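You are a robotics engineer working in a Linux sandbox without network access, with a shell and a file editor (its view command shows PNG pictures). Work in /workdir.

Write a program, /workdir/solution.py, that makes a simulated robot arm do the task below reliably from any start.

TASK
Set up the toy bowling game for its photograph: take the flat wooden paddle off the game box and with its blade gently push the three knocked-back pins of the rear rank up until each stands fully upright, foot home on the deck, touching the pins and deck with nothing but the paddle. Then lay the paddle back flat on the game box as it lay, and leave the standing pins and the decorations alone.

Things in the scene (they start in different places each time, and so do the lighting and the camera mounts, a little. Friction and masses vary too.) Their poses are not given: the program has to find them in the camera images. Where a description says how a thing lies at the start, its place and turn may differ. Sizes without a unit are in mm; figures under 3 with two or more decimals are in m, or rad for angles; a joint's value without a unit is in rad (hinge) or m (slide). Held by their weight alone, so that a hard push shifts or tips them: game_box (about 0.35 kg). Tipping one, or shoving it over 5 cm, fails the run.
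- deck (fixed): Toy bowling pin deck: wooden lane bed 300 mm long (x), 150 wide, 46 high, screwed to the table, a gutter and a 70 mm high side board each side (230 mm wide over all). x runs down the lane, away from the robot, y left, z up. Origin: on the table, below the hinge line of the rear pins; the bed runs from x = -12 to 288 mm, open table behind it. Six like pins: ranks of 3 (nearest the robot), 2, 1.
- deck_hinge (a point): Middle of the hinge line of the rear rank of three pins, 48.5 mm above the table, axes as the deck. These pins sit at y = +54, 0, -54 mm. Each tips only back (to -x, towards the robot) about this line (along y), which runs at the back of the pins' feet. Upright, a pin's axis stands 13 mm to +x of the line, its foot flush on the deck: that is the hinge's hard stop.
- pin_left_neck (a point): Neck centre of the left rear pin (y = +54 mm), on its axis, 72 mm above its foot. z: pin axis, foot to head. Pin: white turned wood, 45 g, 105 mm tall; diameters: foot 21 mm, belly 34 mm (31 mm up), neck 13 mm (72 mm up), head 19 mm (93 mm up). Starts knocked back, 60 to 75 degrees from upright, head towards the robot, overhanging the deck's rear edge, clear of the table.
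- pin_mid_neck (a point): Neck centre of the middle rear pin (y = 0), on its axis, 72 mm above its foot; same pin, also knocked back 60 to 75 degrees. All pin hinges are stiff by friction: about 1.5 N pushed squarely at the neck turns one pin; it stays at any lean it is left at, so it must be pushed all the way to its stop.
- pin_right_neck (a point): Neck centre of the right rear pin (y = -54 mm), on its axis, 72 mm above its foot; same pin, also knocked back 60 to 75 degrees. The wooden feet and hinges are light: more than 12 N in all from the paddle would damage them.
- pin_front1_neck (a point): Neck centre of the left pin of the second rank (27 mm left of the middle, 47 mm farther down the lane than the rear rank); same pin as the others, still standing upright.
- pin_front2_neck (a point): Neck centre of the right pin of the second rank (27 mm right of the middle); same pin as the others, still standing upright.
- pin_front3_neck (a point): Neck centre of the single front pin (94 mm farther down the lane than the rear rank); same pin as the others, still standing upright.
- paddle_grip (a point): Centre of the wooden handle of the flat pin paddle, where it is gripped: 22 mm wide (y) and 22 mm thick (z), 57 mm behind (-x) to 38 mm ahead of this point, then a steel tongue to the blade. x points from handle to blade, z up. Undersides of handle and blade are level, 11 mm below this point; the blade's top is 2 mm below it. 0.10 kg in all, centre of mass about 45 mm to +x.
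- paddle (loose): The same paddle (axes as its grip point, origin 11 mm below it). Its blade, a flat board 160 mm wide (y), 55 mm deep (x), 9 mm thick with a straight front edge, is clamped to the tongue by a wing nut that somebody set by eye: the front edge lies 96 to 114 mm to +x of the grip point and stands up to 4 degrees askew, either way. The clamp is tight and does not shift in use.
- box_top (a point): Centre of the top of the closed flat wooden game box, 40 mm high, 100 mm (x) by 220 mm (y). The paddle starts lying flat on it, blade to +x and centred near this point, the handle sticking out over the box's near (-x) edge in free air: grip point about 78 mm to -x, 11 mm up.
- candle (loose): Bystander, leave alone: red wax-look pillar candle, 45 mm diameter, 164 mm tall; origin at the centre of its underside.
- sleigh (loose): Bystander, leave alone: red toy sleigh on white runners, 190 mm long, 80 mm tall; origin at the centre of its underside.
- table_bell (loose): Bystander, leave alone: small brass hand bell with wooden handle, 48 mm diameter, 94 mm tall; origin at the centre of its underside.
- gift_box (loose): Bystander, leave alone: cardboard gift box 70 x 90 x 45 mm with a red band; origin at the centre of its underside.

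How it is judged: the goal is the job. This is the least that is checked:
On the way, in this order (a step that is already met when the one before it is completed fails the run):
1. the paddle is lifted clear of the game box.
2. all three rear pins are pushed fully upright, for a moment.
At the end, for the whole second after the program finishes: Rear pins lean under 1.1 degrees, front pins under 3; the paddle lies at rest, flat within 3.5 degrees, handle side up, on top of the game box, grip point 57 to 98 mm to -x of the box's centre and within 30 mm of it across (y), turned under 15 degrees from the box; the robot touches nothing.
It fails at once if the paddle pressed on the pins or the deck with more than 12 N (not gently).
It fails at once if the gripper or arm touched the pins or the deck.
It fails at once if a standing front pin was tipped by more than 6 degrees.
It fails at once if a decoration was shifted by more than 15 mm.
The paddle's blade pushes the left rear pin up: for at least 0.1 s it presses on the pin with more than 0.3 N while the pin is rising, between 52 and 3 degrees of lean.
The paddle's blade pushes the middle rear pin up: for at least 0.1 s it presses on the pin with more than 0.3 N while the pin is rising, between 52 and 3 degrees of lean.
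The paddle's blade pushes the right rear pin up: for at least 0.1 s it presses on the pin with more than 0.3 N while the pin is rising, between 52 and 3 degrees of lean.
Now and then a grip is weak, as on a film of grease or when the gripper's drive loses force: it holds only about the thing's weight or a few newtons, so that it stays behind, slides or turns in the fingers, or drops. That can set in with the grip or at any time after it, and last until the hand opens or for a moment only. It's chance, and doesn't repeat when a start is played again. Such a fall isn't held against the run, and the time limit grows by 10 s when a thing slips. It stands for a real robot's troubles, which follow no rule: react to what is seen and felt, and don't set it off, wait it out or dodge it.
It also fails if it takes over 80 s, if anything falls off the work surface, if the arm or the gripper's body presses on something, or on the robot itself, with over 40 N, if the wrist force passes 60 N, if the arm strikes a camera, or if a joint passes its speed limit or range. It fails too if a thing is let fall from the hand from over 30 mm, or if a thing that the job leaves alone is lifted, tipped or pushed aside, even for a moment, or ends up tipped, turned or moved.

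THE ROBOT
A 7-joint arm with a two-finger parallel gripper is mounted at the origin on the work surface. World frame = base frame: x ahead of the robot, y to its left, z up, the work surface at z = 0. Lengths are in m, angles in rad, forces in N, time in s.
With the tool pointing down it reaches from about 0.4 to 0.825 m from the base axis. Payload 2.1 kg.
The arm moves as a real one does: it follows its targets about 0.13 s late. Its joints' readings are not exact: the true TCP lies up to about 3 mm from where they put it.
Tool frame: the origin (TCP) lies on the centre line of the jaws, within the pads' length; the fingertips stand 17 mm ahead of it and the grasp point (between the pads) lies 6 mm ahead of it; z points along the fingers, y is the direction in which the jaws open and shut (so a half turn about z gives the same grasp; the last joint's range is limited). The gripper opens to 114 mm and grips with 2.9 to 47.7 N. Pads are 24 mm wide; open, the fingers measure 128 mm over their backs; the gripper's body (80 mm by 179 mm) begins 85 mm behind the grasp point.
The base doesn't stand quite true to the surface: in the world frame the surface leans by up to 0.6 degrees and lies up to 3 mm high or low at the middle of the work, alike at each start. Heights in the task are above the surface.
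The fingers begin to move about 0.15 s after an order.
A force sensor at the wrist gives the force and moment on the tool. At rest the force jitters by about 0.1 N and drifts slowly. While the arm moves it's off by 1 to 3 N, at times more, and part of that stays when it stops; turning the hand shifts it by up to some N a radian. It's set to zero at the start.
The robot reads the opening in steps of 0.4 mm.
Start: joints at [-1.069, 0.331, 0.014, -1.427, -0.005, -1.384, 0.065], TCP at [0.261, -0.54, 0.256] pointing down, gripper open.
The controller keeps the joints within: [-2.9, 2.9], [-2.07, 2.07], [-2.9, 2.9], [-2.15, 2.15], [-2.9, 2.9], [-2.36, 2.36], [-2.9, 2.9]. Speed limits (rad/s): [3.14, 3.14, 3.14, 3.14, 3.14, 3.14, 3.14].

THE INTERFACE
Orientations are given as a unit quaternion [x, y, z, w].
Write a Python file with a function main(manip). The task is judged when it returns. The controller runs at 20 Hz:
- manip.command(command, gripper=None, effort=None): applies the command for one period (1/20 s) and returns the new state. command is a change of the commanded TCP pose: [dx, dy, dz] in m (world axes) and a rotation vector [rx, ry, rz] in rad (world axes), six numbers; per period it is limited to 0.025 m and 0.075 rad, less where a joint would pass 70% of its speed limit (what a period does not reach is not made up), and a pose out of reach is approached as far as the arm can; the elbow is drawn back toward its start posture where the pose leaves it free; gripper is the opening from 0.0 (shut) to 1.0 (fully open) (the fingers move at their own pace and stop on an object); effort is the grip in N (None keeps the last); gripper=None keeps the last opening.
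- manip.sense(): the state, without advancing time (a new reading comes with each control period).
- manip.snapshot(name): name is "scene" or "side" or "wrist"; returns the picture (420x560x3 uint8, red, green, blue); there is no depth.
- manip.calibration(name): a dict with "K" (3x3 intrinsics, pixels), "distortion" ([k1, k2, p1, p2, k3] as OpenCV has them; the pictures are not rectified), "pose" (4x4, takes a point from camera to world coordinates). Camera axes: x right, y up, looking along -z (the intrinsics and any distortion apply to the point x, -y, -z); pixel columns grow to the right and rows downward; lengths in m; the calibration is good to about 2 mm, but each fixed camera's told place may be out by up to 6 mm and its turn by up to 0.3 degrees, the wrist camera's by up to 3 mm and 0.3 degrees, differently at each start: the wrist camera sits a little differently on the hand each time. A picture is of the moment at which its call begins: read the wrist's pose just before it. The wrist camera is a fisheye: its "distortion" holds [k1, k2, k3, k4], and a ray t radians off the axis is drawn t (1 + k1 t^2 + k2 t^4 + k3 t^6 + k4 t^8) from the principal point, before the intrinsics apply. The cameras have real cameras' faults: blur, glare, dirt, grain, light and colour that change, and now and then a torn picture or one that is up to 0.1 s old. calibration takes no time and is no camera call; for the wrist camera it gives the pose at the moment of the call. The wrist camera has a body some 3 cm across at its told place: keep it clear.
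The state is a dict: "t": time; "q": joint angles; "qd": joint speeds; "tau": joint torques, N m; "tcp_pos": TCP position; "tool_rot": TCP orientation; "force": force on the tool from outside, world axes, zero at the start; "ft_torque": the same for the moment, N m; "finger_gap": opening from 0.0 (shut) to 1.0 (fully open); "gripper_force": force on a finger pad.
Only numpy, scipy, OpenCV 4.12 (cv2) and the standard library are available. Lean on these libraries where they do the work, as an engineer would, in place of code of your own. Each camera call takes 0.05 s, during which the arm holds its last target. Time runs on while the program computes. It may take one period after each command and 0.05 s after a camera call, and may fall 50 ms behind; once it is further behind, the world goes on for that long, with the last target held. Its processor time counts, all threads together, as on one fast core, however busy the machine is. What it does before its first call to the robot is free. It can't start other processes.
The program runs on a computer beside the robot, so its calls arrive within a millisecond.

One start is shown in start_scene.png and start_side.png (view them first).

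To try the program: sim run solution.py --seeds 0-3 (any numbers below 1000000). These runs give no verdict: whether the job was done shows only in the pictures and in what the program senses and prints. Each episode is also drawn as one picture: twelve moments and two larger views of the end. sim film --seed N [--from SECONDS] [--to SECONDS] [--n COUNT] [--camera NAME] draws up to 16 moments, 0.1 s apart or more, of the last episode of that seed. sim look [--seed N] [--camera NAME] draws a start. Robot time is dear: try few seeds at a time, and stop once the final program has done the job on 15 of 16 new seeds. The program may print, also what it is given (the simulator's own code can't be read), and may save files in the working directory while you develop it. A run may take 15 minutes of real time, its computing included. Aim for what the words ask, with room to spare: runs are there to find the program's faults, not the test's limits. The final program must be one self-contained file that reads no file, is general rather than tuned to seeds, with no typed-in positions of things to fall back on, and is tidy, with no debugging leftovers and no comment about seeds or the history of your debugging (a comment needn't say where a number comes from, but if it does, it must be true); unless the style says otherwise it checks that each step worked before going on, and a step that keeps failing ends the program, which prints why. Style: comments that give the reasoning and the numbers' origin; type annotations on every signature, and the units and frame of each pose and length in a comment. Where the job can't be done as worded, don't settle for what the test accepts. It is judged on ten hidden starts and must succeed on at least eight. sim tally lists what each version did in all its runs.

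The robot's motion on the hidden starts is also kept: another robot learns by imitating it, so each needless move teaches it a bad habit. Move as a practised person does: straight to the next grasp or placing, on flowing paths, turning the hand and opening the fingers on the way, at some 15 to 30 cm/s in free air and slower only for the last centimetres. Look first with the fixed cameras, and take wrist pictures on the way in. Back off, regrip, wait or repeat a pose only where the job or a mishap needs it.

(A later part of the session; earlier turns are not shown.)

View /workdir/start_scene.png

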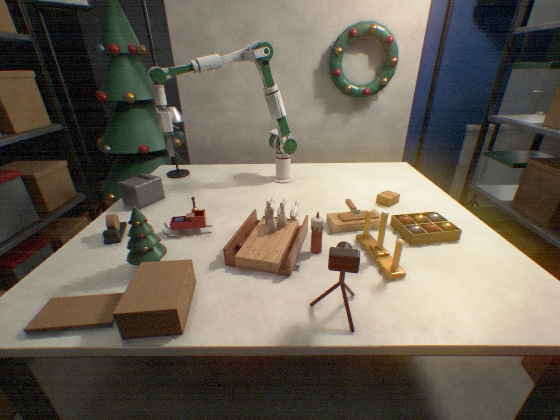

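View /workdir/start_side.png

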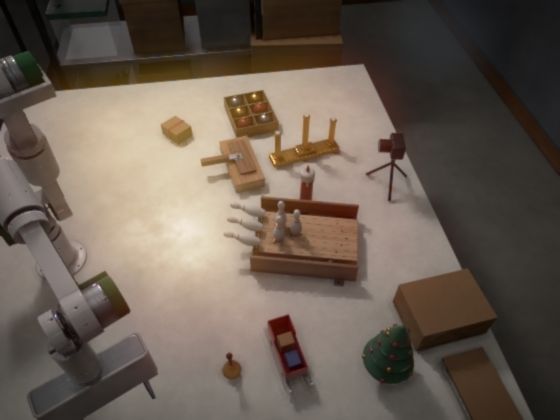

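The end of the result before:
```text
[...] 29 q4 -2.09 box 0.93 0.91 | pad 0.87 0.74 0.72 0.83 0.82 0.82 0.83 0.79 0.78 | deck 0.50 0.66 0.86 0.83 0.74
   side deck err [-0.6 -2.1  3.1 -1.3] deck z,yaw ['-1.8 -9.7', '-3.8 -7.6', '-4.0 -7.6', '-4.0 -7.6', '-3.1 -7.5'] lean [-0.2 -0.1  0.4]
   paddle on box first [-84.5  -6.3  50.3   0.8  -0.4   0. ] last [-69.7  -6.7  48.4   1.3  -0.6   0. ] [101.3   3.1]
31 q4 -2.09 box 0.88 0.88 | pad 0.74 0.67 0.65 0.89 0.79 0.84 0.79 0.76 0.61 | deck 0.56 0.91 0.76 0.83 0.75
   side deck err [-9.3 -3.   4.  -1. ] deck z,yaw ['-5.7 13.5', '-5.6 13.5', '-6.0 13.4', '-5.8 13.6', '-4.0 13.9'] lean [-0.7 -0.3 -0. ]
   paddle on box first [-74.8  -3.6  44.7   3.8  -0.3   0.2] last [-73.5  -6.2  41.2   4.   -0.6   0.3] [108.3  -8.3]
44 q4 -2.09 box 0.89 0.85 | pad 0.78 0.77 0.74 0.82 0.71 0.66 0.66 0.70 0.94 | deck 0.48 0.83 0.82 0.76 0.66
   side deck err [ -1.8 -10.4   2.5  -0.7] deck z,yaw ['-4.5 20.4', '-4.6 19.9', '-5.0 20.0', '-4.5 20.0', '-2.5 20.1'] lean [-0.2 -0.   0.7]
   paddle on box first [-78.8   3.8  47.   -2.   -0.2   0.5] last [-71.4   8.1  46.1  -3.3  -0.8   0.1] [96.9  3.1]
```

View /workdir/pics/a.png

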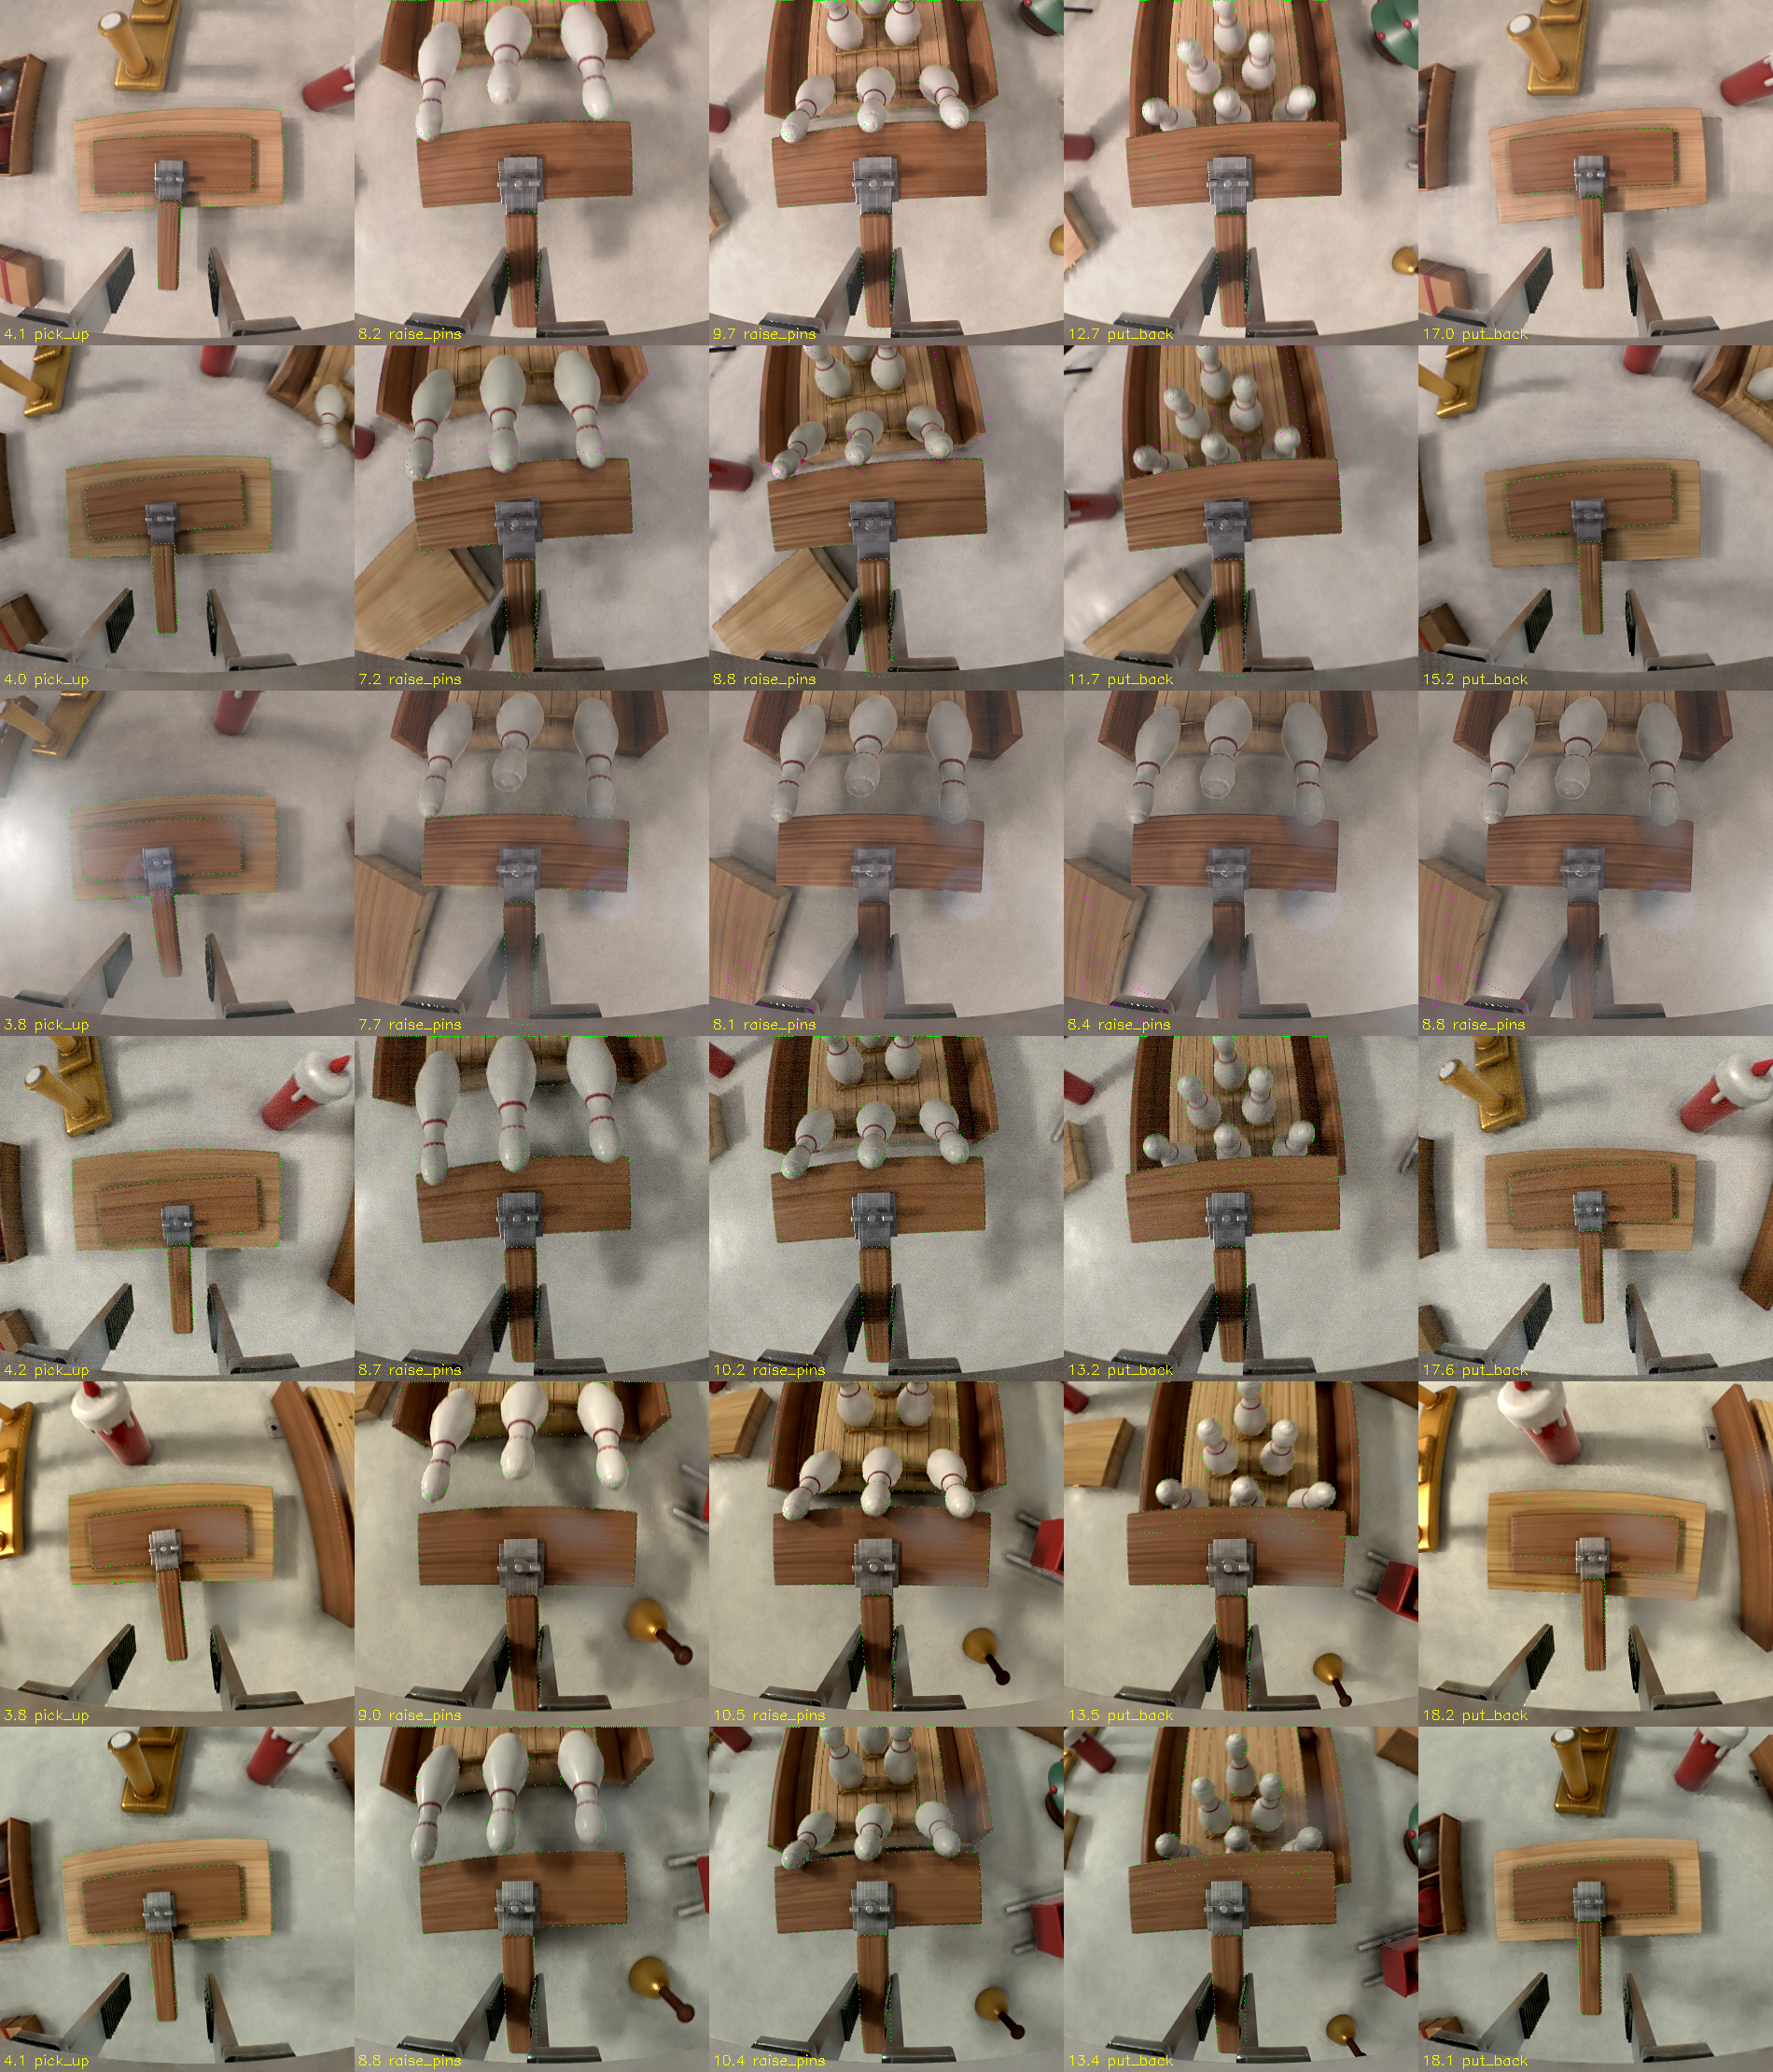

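```bash
cd /workdir; python3 dev/show.py 4; cp pics/a.png pics/b.png; python3 dev/show.py 28 4.8 7.8;  python3 dev/show.py 31 | grep paddle;  python3 dev/show.py 44 | grep paddle; python3 dev/show.py 29 | grep paddle; python3 dev/show.py 28 >/dev/null
```

View /workdir/pics/a.png

```text
0.10  deck_shape [680.7  -5.9   0.  -32.7  -0.    0. ] [68.8 60.7 60.8] 0.43
0.10  deck_shape [679.3 -12.9  -0.  -27.2  -0.   -0. ] [69.  70.4 65.9] 0.62
0.10  deck_shape [673.7 -29.8   0.  -22.9  -0.    0. ] [68.  70.8 72.6] 0.42
0.10  box_with_handle_shape [572.1 220.8  -0.   -0.4   0.    0. ] [] 0.80
0.10  box_with_handle_shape [572.3 221.1  -0.   -0.3   0.    0. ] [] 0.79
0.10  box_with_handle_shape [572.4 220.2  -0.   -0.9  -0.    0. ] [] 0.80
3.98 pick_up box_shape [571.4 225.7  -3.2   0.4   0.2  -0.1] [] 0.88
3.98 pick_up paddle in hand [ -0.   10.4 -70.4   0.1  -0.3   0.4] [105.5   4.8] edge W [600.2 229.1  40.8   4.1  -0.4   0.4] 0.75
5.17 pick_up box_shape [571.6 225.6  -3.8   0.3   0.2  -0. ] [] 0.84
5.17 pick_up paddle in hand [-0.1  1.   2.  -1.  -0.5  0.6] [106.6   5.4] edge W [600.3 228.1  42.6   3.7  -0.5   0.5] 0.74
5.53 carry_to paddle in hand [-0.6  0.6  1.5 -0.6 -0.5  0.9] [107.2   5. ] edge W [599.2 225.9  52.4   3.3  -0.3   0.7] 0.75
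7.22 raise_pi paddle in hand [-0.9  0.1  1.1  0.1 -0.7  1. ] [107.3   4.6] edge W [603.   28.2  63.2 -26.9  -0.3   0.1] 0.76
7.22 raise_pi deck_shape [686.4  -8.3  -8.1 -27.6   0.    0.2] [69.3 78.1 69.1] 0.38
8.12 raise_pi paddle in hand [-0.1  0.2  0.9  0.1 -0.2  1. ] [106.5   4.5] edge W [617.   18.9  92.4 -27.3   0.7   0. ] 0.76
8.12 raise_pi deck_shape [678.3 -11.    0.8 -28.   -0.   -0.3] [53.4 58.8 53. ] 0.24
8.78 raise_pi paddle in hand [-0.8  0.2  0.9  0.1 -0.5  1. ] [107.3   4.4] edge W [636.8   9.2 119.3 -27.3  -0.5   0.1] 0.84
8.78 raise_pi deck_shape [678.5  -9.9  -0.2 -26.5   0.1  -0.3] [32.3 37.5 36.4] 0.30
9.38 raise_pi paddle in hand [-0.9  0.3  0.8  0.1 -0.9  1. ] [107.6   4.3] edge W [655.5  -1.4 133.9 -27.4  -0.5  -0. ] 0.79
9.38 raise_pi deck_shape [677.8  -8.7   4.  -28.2  -0.   -0.4] [23.4 18.3 17.3] 0.19
11.72 put_back paddle in hand [-1.   0.7  0.7 -0.5 -0.9  1.3] [107.7   4.9] edge W [674.6 -11.5 142.1 -27.5  -0.3   0.3] 0.71
11.72 put_back deck_shape [682.2 -13.1   3.8 -27.3  -0.2  -0.6] [ 3.9 -1.7  3.7] 0.24
15.22 put_back paddle in hand [  3.2   1.  -60.6   0.3  -1.7   1.8] [105.3   4.2] edge W [609.1 228.1  41.7   2.6  -0.8   0.4] 0.81
0.10  deck_shape [ 621.4 -109.2   -0.   -40.9    0.    -0. ] [71.  65.6 66. ] 0.61
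0.10  deck_shape [ 621.3 -109.7   -0.   -40.8    0.    -0. ] [70.7 65.6 66.3] 0.61
0.10  deck_shape [ 622.2 -108.7   -0.   -41.2   -0.    -0. ] [65.4 64.9 66.3] 0.61
0.10  box_with_handle_shape [560.5 182.2   0.   23.1   0.   -0. ] [] 0.79
0.10  box_with_handle_shape [560.4 182.6  -0.   23.2   0.   -0. ] [] 0.80
0.10  box_with_handle_shape [560.9 181.9   0.   22.7   0.   -0. ] [] 0.76
3.82 pick_up box_shape [562.9 183.5  -1.7  24.8  -0.   -0.1] [] 0.89
3.82 pick_up paddle in hand [  2.4   8.5 -67.5   4.7  -0.1   0.2] [104.5  -2.6] edge W [581.6 202.8  43.2  24.9  -0.2   0.1] 0.72
5.02 pick_up box_shape [562.5 183.5  -2.1  24.7  -0.2   0.2] [] 0.80
5.02 pick_up paddle in hand [-0.   0.9  2.1 -0.3 -0.4  0.1] [105.5  -2.5] edge W [581.2 203.1  45.   24.7  -0.2   0.2] 0.66
5.37 carry_to paddle in hand [-0.1  0.9  2.  -0.2 -0.5  0.2] [105.5  -2.5] edge W [579.5 201.5  55.3  24.2  -0.2   0.3] 0.61
7.67 raise_pi paddle in hand [1.9 0.7 1.7 0.1 6.8 0.2] [103.8  -2.6] edge W [555.6 -52.2  49.6 -40.6   7.3  -0.4] 0.81
7.72 raise_pi paddle in hand [1.8 0.7 1.8 0.1 6.9 0.2] [103.9  -2.6] edge W [557.5 -53.8  49.6 -40.7   7.3  -0.3] 0.75
8.07 raise_pi paddle in hand [-53.8 128.6 -19.   61.8  -0.8  -0.4] [105.4   0.8] edge W [608.7 187.6  42.3  24.4  -0.2   0.1] 0.28
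8.42 raise_pi paddle in hand [-55.6 133.1 -18.8  63.7  -0.7  -0.3] [100.9  -0.8] edge W [606.2 192.1  42.6  24.8  -0.2   0.1] 0.27
8.77 raise_pi paddle in hand [-56.  125.  -18.9  62.   -0.6  -0.3] [108.    0.6] edge W [608.8 187.   42.4  24.5  -0.2   0.1] 0.28
4.82 pick_up [486.9 156.1  44.6  27.5   0.1   0. ] [-0.  0. -0.] F [0.3 0.6 0.2] M [ 0.4 -0.5  1.8] 45.3 0.0 q4 -1.95
4.87 pick_up [486.4 155.8  44.3  27.5   0.2   0. ] [-0.  0. -0.] F [0.2 1.  0.1] M [-0.5 -0.3  1.2] 38.8 0.0 q4 -1.95
4.92 pick_up [486.3 155.5  44.3  27.4   0.2   0. ] [-0.  0. -0.] F [-0.4  0.9 -0.2] M [ 0.  -0.4  1.5] 32.0 0.0 q4 -1.95
4.97 pick_up [486.6 155.6  44.4  27.4   0.2   0. ] [-0.  0. -0.] F [-0.2  1.  -0.1] M [ 0.4 -0.5  1. ] 25.1 0.0 q4 -1.95
5.02 pick_up [487.  155.6  44.6  27.5   0.1   0. ] [-0.  0. -0.] F [-0.1  0.1 -0.6] M [4.4 1.3 0.6] 21.7 47.6 q4 -1.95
5.12 carry_to [487.1 155.7  44.7  27.5   0.1   0. ] [-0.  -0.   1.2] F [-0.3  0.4 -1.1] M [1.6 1.7 0.8] 21.7 47.6 q4 -1.95
5.17 carry_to [487.1 155.7  45.1  27.5   0.2   0. ] [-0.1 -0.   2.2] F [-0.1  0.5 -1.4] M [0.  1.7 1.1] 21.7 47.6 q4 -1.94
5.22 carry_to [486.7 155.5  45.7  27.5   0.3   0. ] [-0.5 -0.2  4.1] F [ 0.1  0.8 -1. ] M [-1.2  2.2  1.1] 21.7 47.6 q4 -1.94
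5.27 carry_to [486.1 155.4  46.9  27.4   0.4   0.1] [-1.4 -0.4  5.4] F [ 1.3  0.9 -1.7] M [-1.1  2.1  2. ] 21.7 47.6 q4 -1.94
5.32 carry_to [485.5 155.1  50.1  27.2   0.4   0.1] [-2.5 -0.8  5.4] F [ 0.3  0.3 -0.9] M [-0.7  2.3  1.3] 21.7 47.6 q4 -1.94
5.37 carry_to [484.9 155.   54.9  26.9   0.3   0.1] [-3.5 -1.1  4.9] F [-0.   0.1 -0.7] M [0.3 2.6 3.4] 21.7 47.6 q4 -1.94
5.47 carry_to [482.6 154.4  64.7  25.3   0.    0. ] [-4.3 -1.4  4.1] F [ 1.4  0.1 -1.3] M [-0.9  3.1  1.7] 21.7 47.6 q4 -1.94
5.52 carry_to [480.8 153.8  68.5  24.4   0.    0. ] [-4.7 -1.6  3.2] F [ 0.6 -0.2 -1.6] M [-0.4  3.8  0.6] 21.7 47.6 q4 -1.94
5.57 carry_to [478.9 153.3  72.7  23.2  -0.2  -0. ] [-4.9 -1.8  2.5] F [ 1.  -0.4 -1.8] M [-0.   2.5  1.5] 21.7 47.6 q4 -1.94
5.62 carry_to [475.8 152.4  76.2  21.6  -0.3  -0. ] [-4.9 -1.9  1.8] F [ 1.3  0.5 -1.3] M [ 0.7 -0.2  2.1] 21.7 47.6 q4 -1.94
5.67 carry_to [471.1 150.7  78.9  19.8  -0.2  -0. ] [-4.9 -2.   1.3] F [1.2 1.1 0. ] M [0.5 3.3 0.8] 21.7 47.6 q4 -1.95
5.72 carry_to [466.  148.8  81.   17.9  -0.2  -0. ] [-4.7 -2.1  0.9] F [-0.8  0.4 -1.3] M [0.7 2.5 0.5] 21.7 47.6 q4 -1.96
5.77 carry_to [460.7 146.6  82.6  15.8  -0.   -0. ] [-4.5 -2.2  0.6] F [ 0.   1.3 -2.3] M [0.3 2.9 1.5] 21.7 47.6 q4 -1.97
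5.82 carry_to [455.  144.1  83.8  13.7   0.2  -0.1] [-4.3 -2.3  0.3] F [-0.2  1.8 -1.5] M [0.6 2.6 1.5] 21.7 47.6 q4 -1.98
5.87 carry_to [450.2 141.8  84.4  11.5   0.2  -0.1] [-4.  -2.4  0. ] F [-0.3 -0.8 -1. ] M [0.2 3.4 1.4] 21.7 47.6 q4 -1.99
5.92 carry_to [445.7 139.5  84.9   9.3   0.3  -0.1] [-3.7 -2.5 -0.2] F [-0.5  0.  -1.8] M [0.6 5.1 0.7] 21.7 47.6 q4 -1.99
5.97 carry_to [441.7 137.1  85.1   7.1   0.3  -0.1] [-3.3 -2.7 -0.3] F [-0.9 -1.1 -0.8] M [0.3 4.4 1.3] 21.7 47.6 q4 -2.00
6.02 carry_to [437.9 134.6  85.    4.9   0.3  -0.1] [-2.9 -2.8 -0.5] F [-1.   0.4 -1.1] M [1.3 4.3 0.9] 21.7 47.6 q4 -2.01
6.07 carry_to [434.5 132.   84.8   2.7   0.4  -0.1] [-2.5 -3.  -0.6] F [-0.4  1.2 -1.4] M [1.4 5.1 1.4] 21.7 47.6 q4 -2.02
6.12 carry_to [431.5 129.2  84.4   0.5   0.4  -0.1] [-2.1 -3.2 -0.6] F [-0.2  1.3 -1. ] M [1.4 4.9 0.7] 21.7 47.6 q4 -2.03
6.17 carry_to [428.8 126.2  83.9  -1.7   0.4  -0.1] [-1.7 -3.4 -0.7] F [ 0.9 -0.1 -0.3] M [0.9 3.4 0.9] 21.7 47.6 q4 -2.03
6.22 carry_to [426.6 123.1  83.4  -3.9   0.4  -0.1] [-1.2 -3.6 -0.8] F [ 1.3  0.8 -0.4] M [1.8 5.6 1.3] 21.7 47.6 q4 -2.04
6.27 carry_to [424.8 119.7  82.7  -6.1   0.4  -0.1] [-0.8 -3.8 -0.8] F [ 0.8  1.2 -0.2] M [2.1 4.9 1.3] 21.7 47.6 q4 -2.04
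6.32 carry_to [423.4 116.2  81.9  -8.2   0.4  -0.2] [-0.5 -4.  -0.9] F [-0.5  1.6 -1.5] M [1.5 4.5 0.8] 21.7 47.6 q4 -2.05
6.37 carry_to [422.4 112.4  81.1 -10.4   0.4  -0.2] [-0.1 -4.2 -0.9] F [-0.1  0.2 -1.7] M [2.4 5.1 1.4] 21.7 47.6 q4 -2.05
6.42 carry_to [421.8 108.4  80.3 -12.5   0.4  -0.2] [ 0.3 -4.4 -1. ] F [-0.2  0.4 -0.3] M [0.8 4.1 0.6] 21.7 47.6 q4 -2.06
6.47 carry_to [421.6 104.4  79.6 -14.5   0.4  -0.2] [ 0.6 -4.5 -1. ] F [-0.3  0.6 -1.6] M [-0.8  4.2  0.9] 21.7 47.6 q4 -2.06
6.52 carry_to [421.8 100.7  79.2 -16.5   0.4  -0.1] [ 1.  -4.7 -1.1] F [-0.5  0.8 -1.4] M [3.  4.6 0.8] 21.7 47.6 q4 -2.06
6.57 carry_to [422.5  96.6  78.7 -18.5   0.3  -0.1] [ 1.3 -4.8 -1.1] F [ 0.1  1.4 -0.2] M [1.7 2.6 0.5] 21.7 47.6 q4 -2.06
6.62 carry_to [423.4  92.1  77.9 -20.4   0.3  -0. ] [ 1.6 -4.9 -1.1] F [ 0.8  0.9 -0.5] M [2.  2.  0.5] 21.7 47.6 q4 -2.06
6.67 carry_to [424.2  87.4  76.7 -22.3   0.4  -0.1] [ 1.8 -5.  -1.1] F [ 1.   0.6 -0.9] M [ 0.9  2.1 -0.1] 21.7 47.6 q4 -2.06
6.72 carry_to [424.8  82.4  75.2 -24.1   0.4  -0.1] [ 2.1 -5.  -1.1] F [1.  0.2 0.2] M [2.  2.6 0.7] 21.7 47.6 q4 -2.06
6.77 carry_to [425.3  77.2  73.4 -25.9   0.5  -0.2] [ 2.3 -5.  -1.1] F [ 0.5  0.1 -0.4] M [ 1.9  5.1 -1. ] 21.7 47.6 q4 -2.06
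6.82 carry_to [426.6  72.1  71.9 -27.7   0.6  -0.2] [ 2.4 -5.  -1.1] F [ 1.6 -1.  -0.6] M [1.2 5.3 0.1] 21.7 47.6 q4 -2.06
6.87 carry_to [429.   67.1  70.7 -29.4   0.6  -0.2] [ 2.6 -4.9 -1. ] F [-0.3 -0.7 -1.6] M [2.9 3.8 0.3] 21.7 47.6 q4 -2.05
6.92 carry_to [431.7  62.1  69.4 -31.1   0.5  -0.2] [ 2.7 -4.7 -0.9] F [ 0.2 -0.3 -0.6] M [2.7 1.9 0.4] 21.7 47.6 q4 -2.05
6.97 carry_to [434.5  57.   68.2 -32.6   0.5  -0.2] [ 2.9 -4.5 -0.8] F [ 0.3 -0.6 -1.5] M [2.  2.6 0. ] 21.7 47.6 q4 -2.05
7.02 carry_to [437.4  52.   67.  -34.    0.5  -0.2] [ 3.1 -4.3 -0.6] F [ 0.6  0.3 -1.6] M [0.9 3.4 1.3] 21.7 47.6 q4 -2.04
7.07 carry_to [440.3  47.2  66.  -35.1   0.5  -0.2] [ 3.3 -4.  -0.4] F [ 0.6 -0.4 -1.6] M [0.9 3.3 0.3] 21.7 47.6 q4 -2.04
7.12 carry_to [443.5  42.7  65.1 -36.1   0.5  -0.2] [ 3.3 -3.5 -0.3] F [-0.7 -0.3 -1.1] M [ 1.5  2.4 -0.8] 21.7 47.6 q4 -2.03
7.17 carry_to [446.8  38.5  64.5 -36.8   0.5  -0.2] [ 3.2 -3.1 -0.2] F [ 0.2  1.1 -0.3] M [0.4 2.9 0.2] 21.7 47.6 q4 -2.02
7.22 carry_to [450.4  34.7  64.1 -37.5   0.5  -0.2] [ 3.  -2.8 -0.1] F [0.5 0.1 0.4] M [-1.2 -0.5 -0.2] 22.1 16.1 q4 -2.01
7.27 carry_to [453.8  31.3  63.7 -37.9   0.5  -0.2] [ 2.8 -2.5 -0.1] F [0.2 1.2 0. ] M [ 0.8  2.3 -0.7] 21.7 47.7 q4 -2.01
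7.32 carry_to [456.7  28.1  63.5 -38.    0.5  -0.2] [ 2.6 -2.3 -0. ] F [-0.4  0.5 -1. ] M [1.3 2.6 0.2] 21.7 47.7 q4 -2.00
7.37 carry_to [459.5  25.4  63.4 -38.1   0.5  -0.2] [ 2.5 -2.2 -0. ] F [-0.   0.6 -0.5] M [ 1.8  1.1 -0.6] 21.7 47.7 q4 -1.99
7.42 carry_to [462.2  22.9  63.3 -38.2   0.5  -0.2] [ 2.4 -2.1 -0. ] F [ 0.3  0.1 -1.7] M [2.6 1.7 0.5] 21.7 47.7 q4 -1.99
7.47 carry_to [464.7  20.7  63.2 -38.2   0.5  -0.2] [ 2.3 -2.  -0. ] F [ 0.9 -0.1 -2. ] M [ 1.3  1.1 -0.6] 21.7 47.7 q4 -1.98
7.52 carry_to [467.1  18.6  63.2 -38.2   0.5  -0.2] [ 2.3 -2.  -0. ] F [-0.3  0.6 -1. ] M [ 1.5  1.5 -0. ] 21.7 47.7 q4 -1.98
7.57 carry_to [469.5  16.6  63.2 -38.2   0.5  -0.2] [ 2.3 -1.9 -0. ] F [-0.3 -0.4 -0.7] M [2.3 1.5 0. ] 21.7 47.7 q4 -1.97
7.62 carry_to [471.7  14.8  63.2 -38.2   0.5  -0.2] [ 1.6 -1.4 -0. ] F [-0.8 -0.2 -1.3] M [ 1.9  0.8 -0.6] 21.7 47.7 q4 -1.97
7.67 carry_to [473.9  13.1  63.2 -38.1   0.5  -0.2] [ 0.9 -0.8 -0. ] F [-0.4  0.1 -1. ] M [ 2.9  1.7 -0.2] 21.7 47.7 q4 -1.96
3.79 pick_up paddle in hand [ 11.4   2.7 -71.1   4.4  -0.1   0.1] [100.   -1.5] edge W [720.5 134.   41.2   2.5  -0.3   0.2] 0.74
4.99 pick_up paddle in hand [-0.6 -1.8  2.3 -0.5 -0.5  0.3] [101.8  -0.4] edge W [720.9 132.5  43.3   3.2  -0.4   0.3] 0.67
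5.34 carry_to paddle in hand [-0.7 -2.1  1.8  0.1 -1.   0.3] [101.8  -1. ] edge W [718.2 129.7  53.6   3.2  -1.    0.4] 0.65
8.99 raise_pi paddle in hand [-0.7 -1.9  1.4  0.3 -1.3  0.4] [101.7  -1.3] edge W [ 542.9 -199.1   63.4   12.9   -0.4    0.1] 0.89
9.89 raise_pi paddle in hand [-0.4 -1.9  1.1  0.3 -0.7  0.5] [101.4  -1.3] edge W [ 568.9 -192.1   84.8   13.5    1.1    0.4] 0.79
10.54 raise_pi paddle in hand [-0.5 -1.9  0.9  0.1 -1.   0.6] [101.5  -1.2] edge W [ 591.8 -188.1  111.6   13.3   -0.3    0. ] 0.84
11.14 raise_pi paddle in hand [-0.6 -1.8  0.8  0.  -1.4  0.5] [101.7  -1. ] edge W [ 611.5 -183.4  128.1   13.4   -0.5   -0.1] 0.79
13.54 put_back paddle in hand [-0.8 -1.8  0.6 -0.1 -2.2  0.4] [102.  -1.] edge W [ 636.5 -169.3  137.7   14.4   -1.3    0.2] 0.76
18.24 put_back paddle in hand [  1.7  -1.7 -64.8   0.1  -2.7   0.7] [108.3  -8.3] edge W [730.8 127.8  38.   -4.2  -0.4   0.4] 0.61
4.09 pick_up paddle in hand [ -6.2  11.1 -64.1   1.1   0.1   0.2] [99.4  3.5] edge W [626.8 281.9  47.7   7.   -0.2   0.4] 0.78
5.29 pick_up paddle in hand [ 1.8  1.4 -0.1 -0.8 -0.4  0.4] [100.4   2.3] edge W [626.9 283.6  47.2   5.4  -0.1   0.3] 0.77
5.64 carry_to paddle in hand [ 1.8  1.4 -0.1 -0.8 -0.2  0.4] [100.4   2.3] edge W [627.3 278.1  57.5   5.3  -0.2   0.4] 0.74
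8.84 raise_pi paddle in hand [ 3.6  1.4 -0.2  0.2  5.3  0.2] [98.5  2.3] edge W [ 536.9 -182.3   53.4   20.4    5.6    0.1] 0.82
9.74 raise_pi paddle in hand [ 3.7  1.4 -0.4  0.3  5.5  0.1] [98.4  2.1] edge W [ 554.6 -170.7   87.1   20.5    0.8    0. ] 0.71
10.39 raise_pi paddle in hand [ 3.7  1.4 -0.5  0.3  5.4  0.1] [98.5  2.1] edge W [ 579.  -163.   111.9   19.5   -0.1   -0.1] 0.66
10.99 raise_pi paddle in hand [ 3.6  1.4 -0.7  0.3  4.9 -0. ] [98.7  2.1] edge W [ 598.  -155.   129.6   19.9   -0.6   -0.2] 0.66
13.44 put_back paddle in hand [ 3.6  1.5 -0.8  0.4  5.  -0.1] [98.7  2. ] edge W [ 621.3 -138.   137.8   21.    -0.5    0.3] 0.70
18.14 put_back paddle in hand [  5.8   2.3 -63.6  -0.6   4.4   0.2] [96.9  3.1] edge W [631.7 284.6  46.7   5.3  -0.6   0.4] 0.94
4.17 pick_up paddle in hand [ -9.9  -6.8 -63.4   1.5   0.1   0.2] [102.1   2.9] edge W [658.1 243.6  48.4  10.7  -0.2   0.4] 0.87
5.37 pick_up paddle in hand [ 0.9 -0.7 -0.4  0.4 -0.4  0.5] [102.5   2.8] edge W [658.  243.5  47.5  11.1  -0.2   0.4] 0.74
5.72 carry_to paddle in hand [ 0.8 -0.6 -0.7  0.4 -0.5  0.6] [102.8   2.6] edge W [656.2 241.6  58.1  10.6  -0.5   0.6] 0.72
8.67 raise_pi paddle in hand [ 0.6 -0.5 -1.1  0.5  0.1  0.6] [103.    2.8] edge W [461.9 -71.5  61.6  -8.5  10.1   0.1] 0.83
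9.57 raise_pi paddle in hand [ 0.7 -0.4 -1.4  0.3  0.5  0.7] [102.7   2.9] edge W [476.4 -73.3  91.7  -9.9   5.9   0.1] 0.82
10.22 raise_pi paddle in hand [ 0.7 -0.4 -1.5  0.3  0.3  0.8] [102.6   2.8] edge W [501.1 -77.2 112.2  -7.6   0.3   0. ] 0.82
10.82 raise_pi paddle in hand [ 0.7 -0.3 -1.8  0.3 -0.3  0.6] [103.   3.] edge W [522.6 -82.  130.2  -7.7  -0.7  -0.2] 0.83
13.22 put_back paddle in hand [ 0.7 -0.4 -1.9  0.3 -0.4  0.7] [103.    2.9] edge W [544.4 -84.1 139.4  -7.6  -0.5   0.1] 0.79
17.62 put_back paddle in hand [  4.3   0.2 -61.8   0.1  -0.8   1.2] [101.3   3.1] edge W [671.6 245.7  47.2  11.3  -0.4   0.5] 0.78
```

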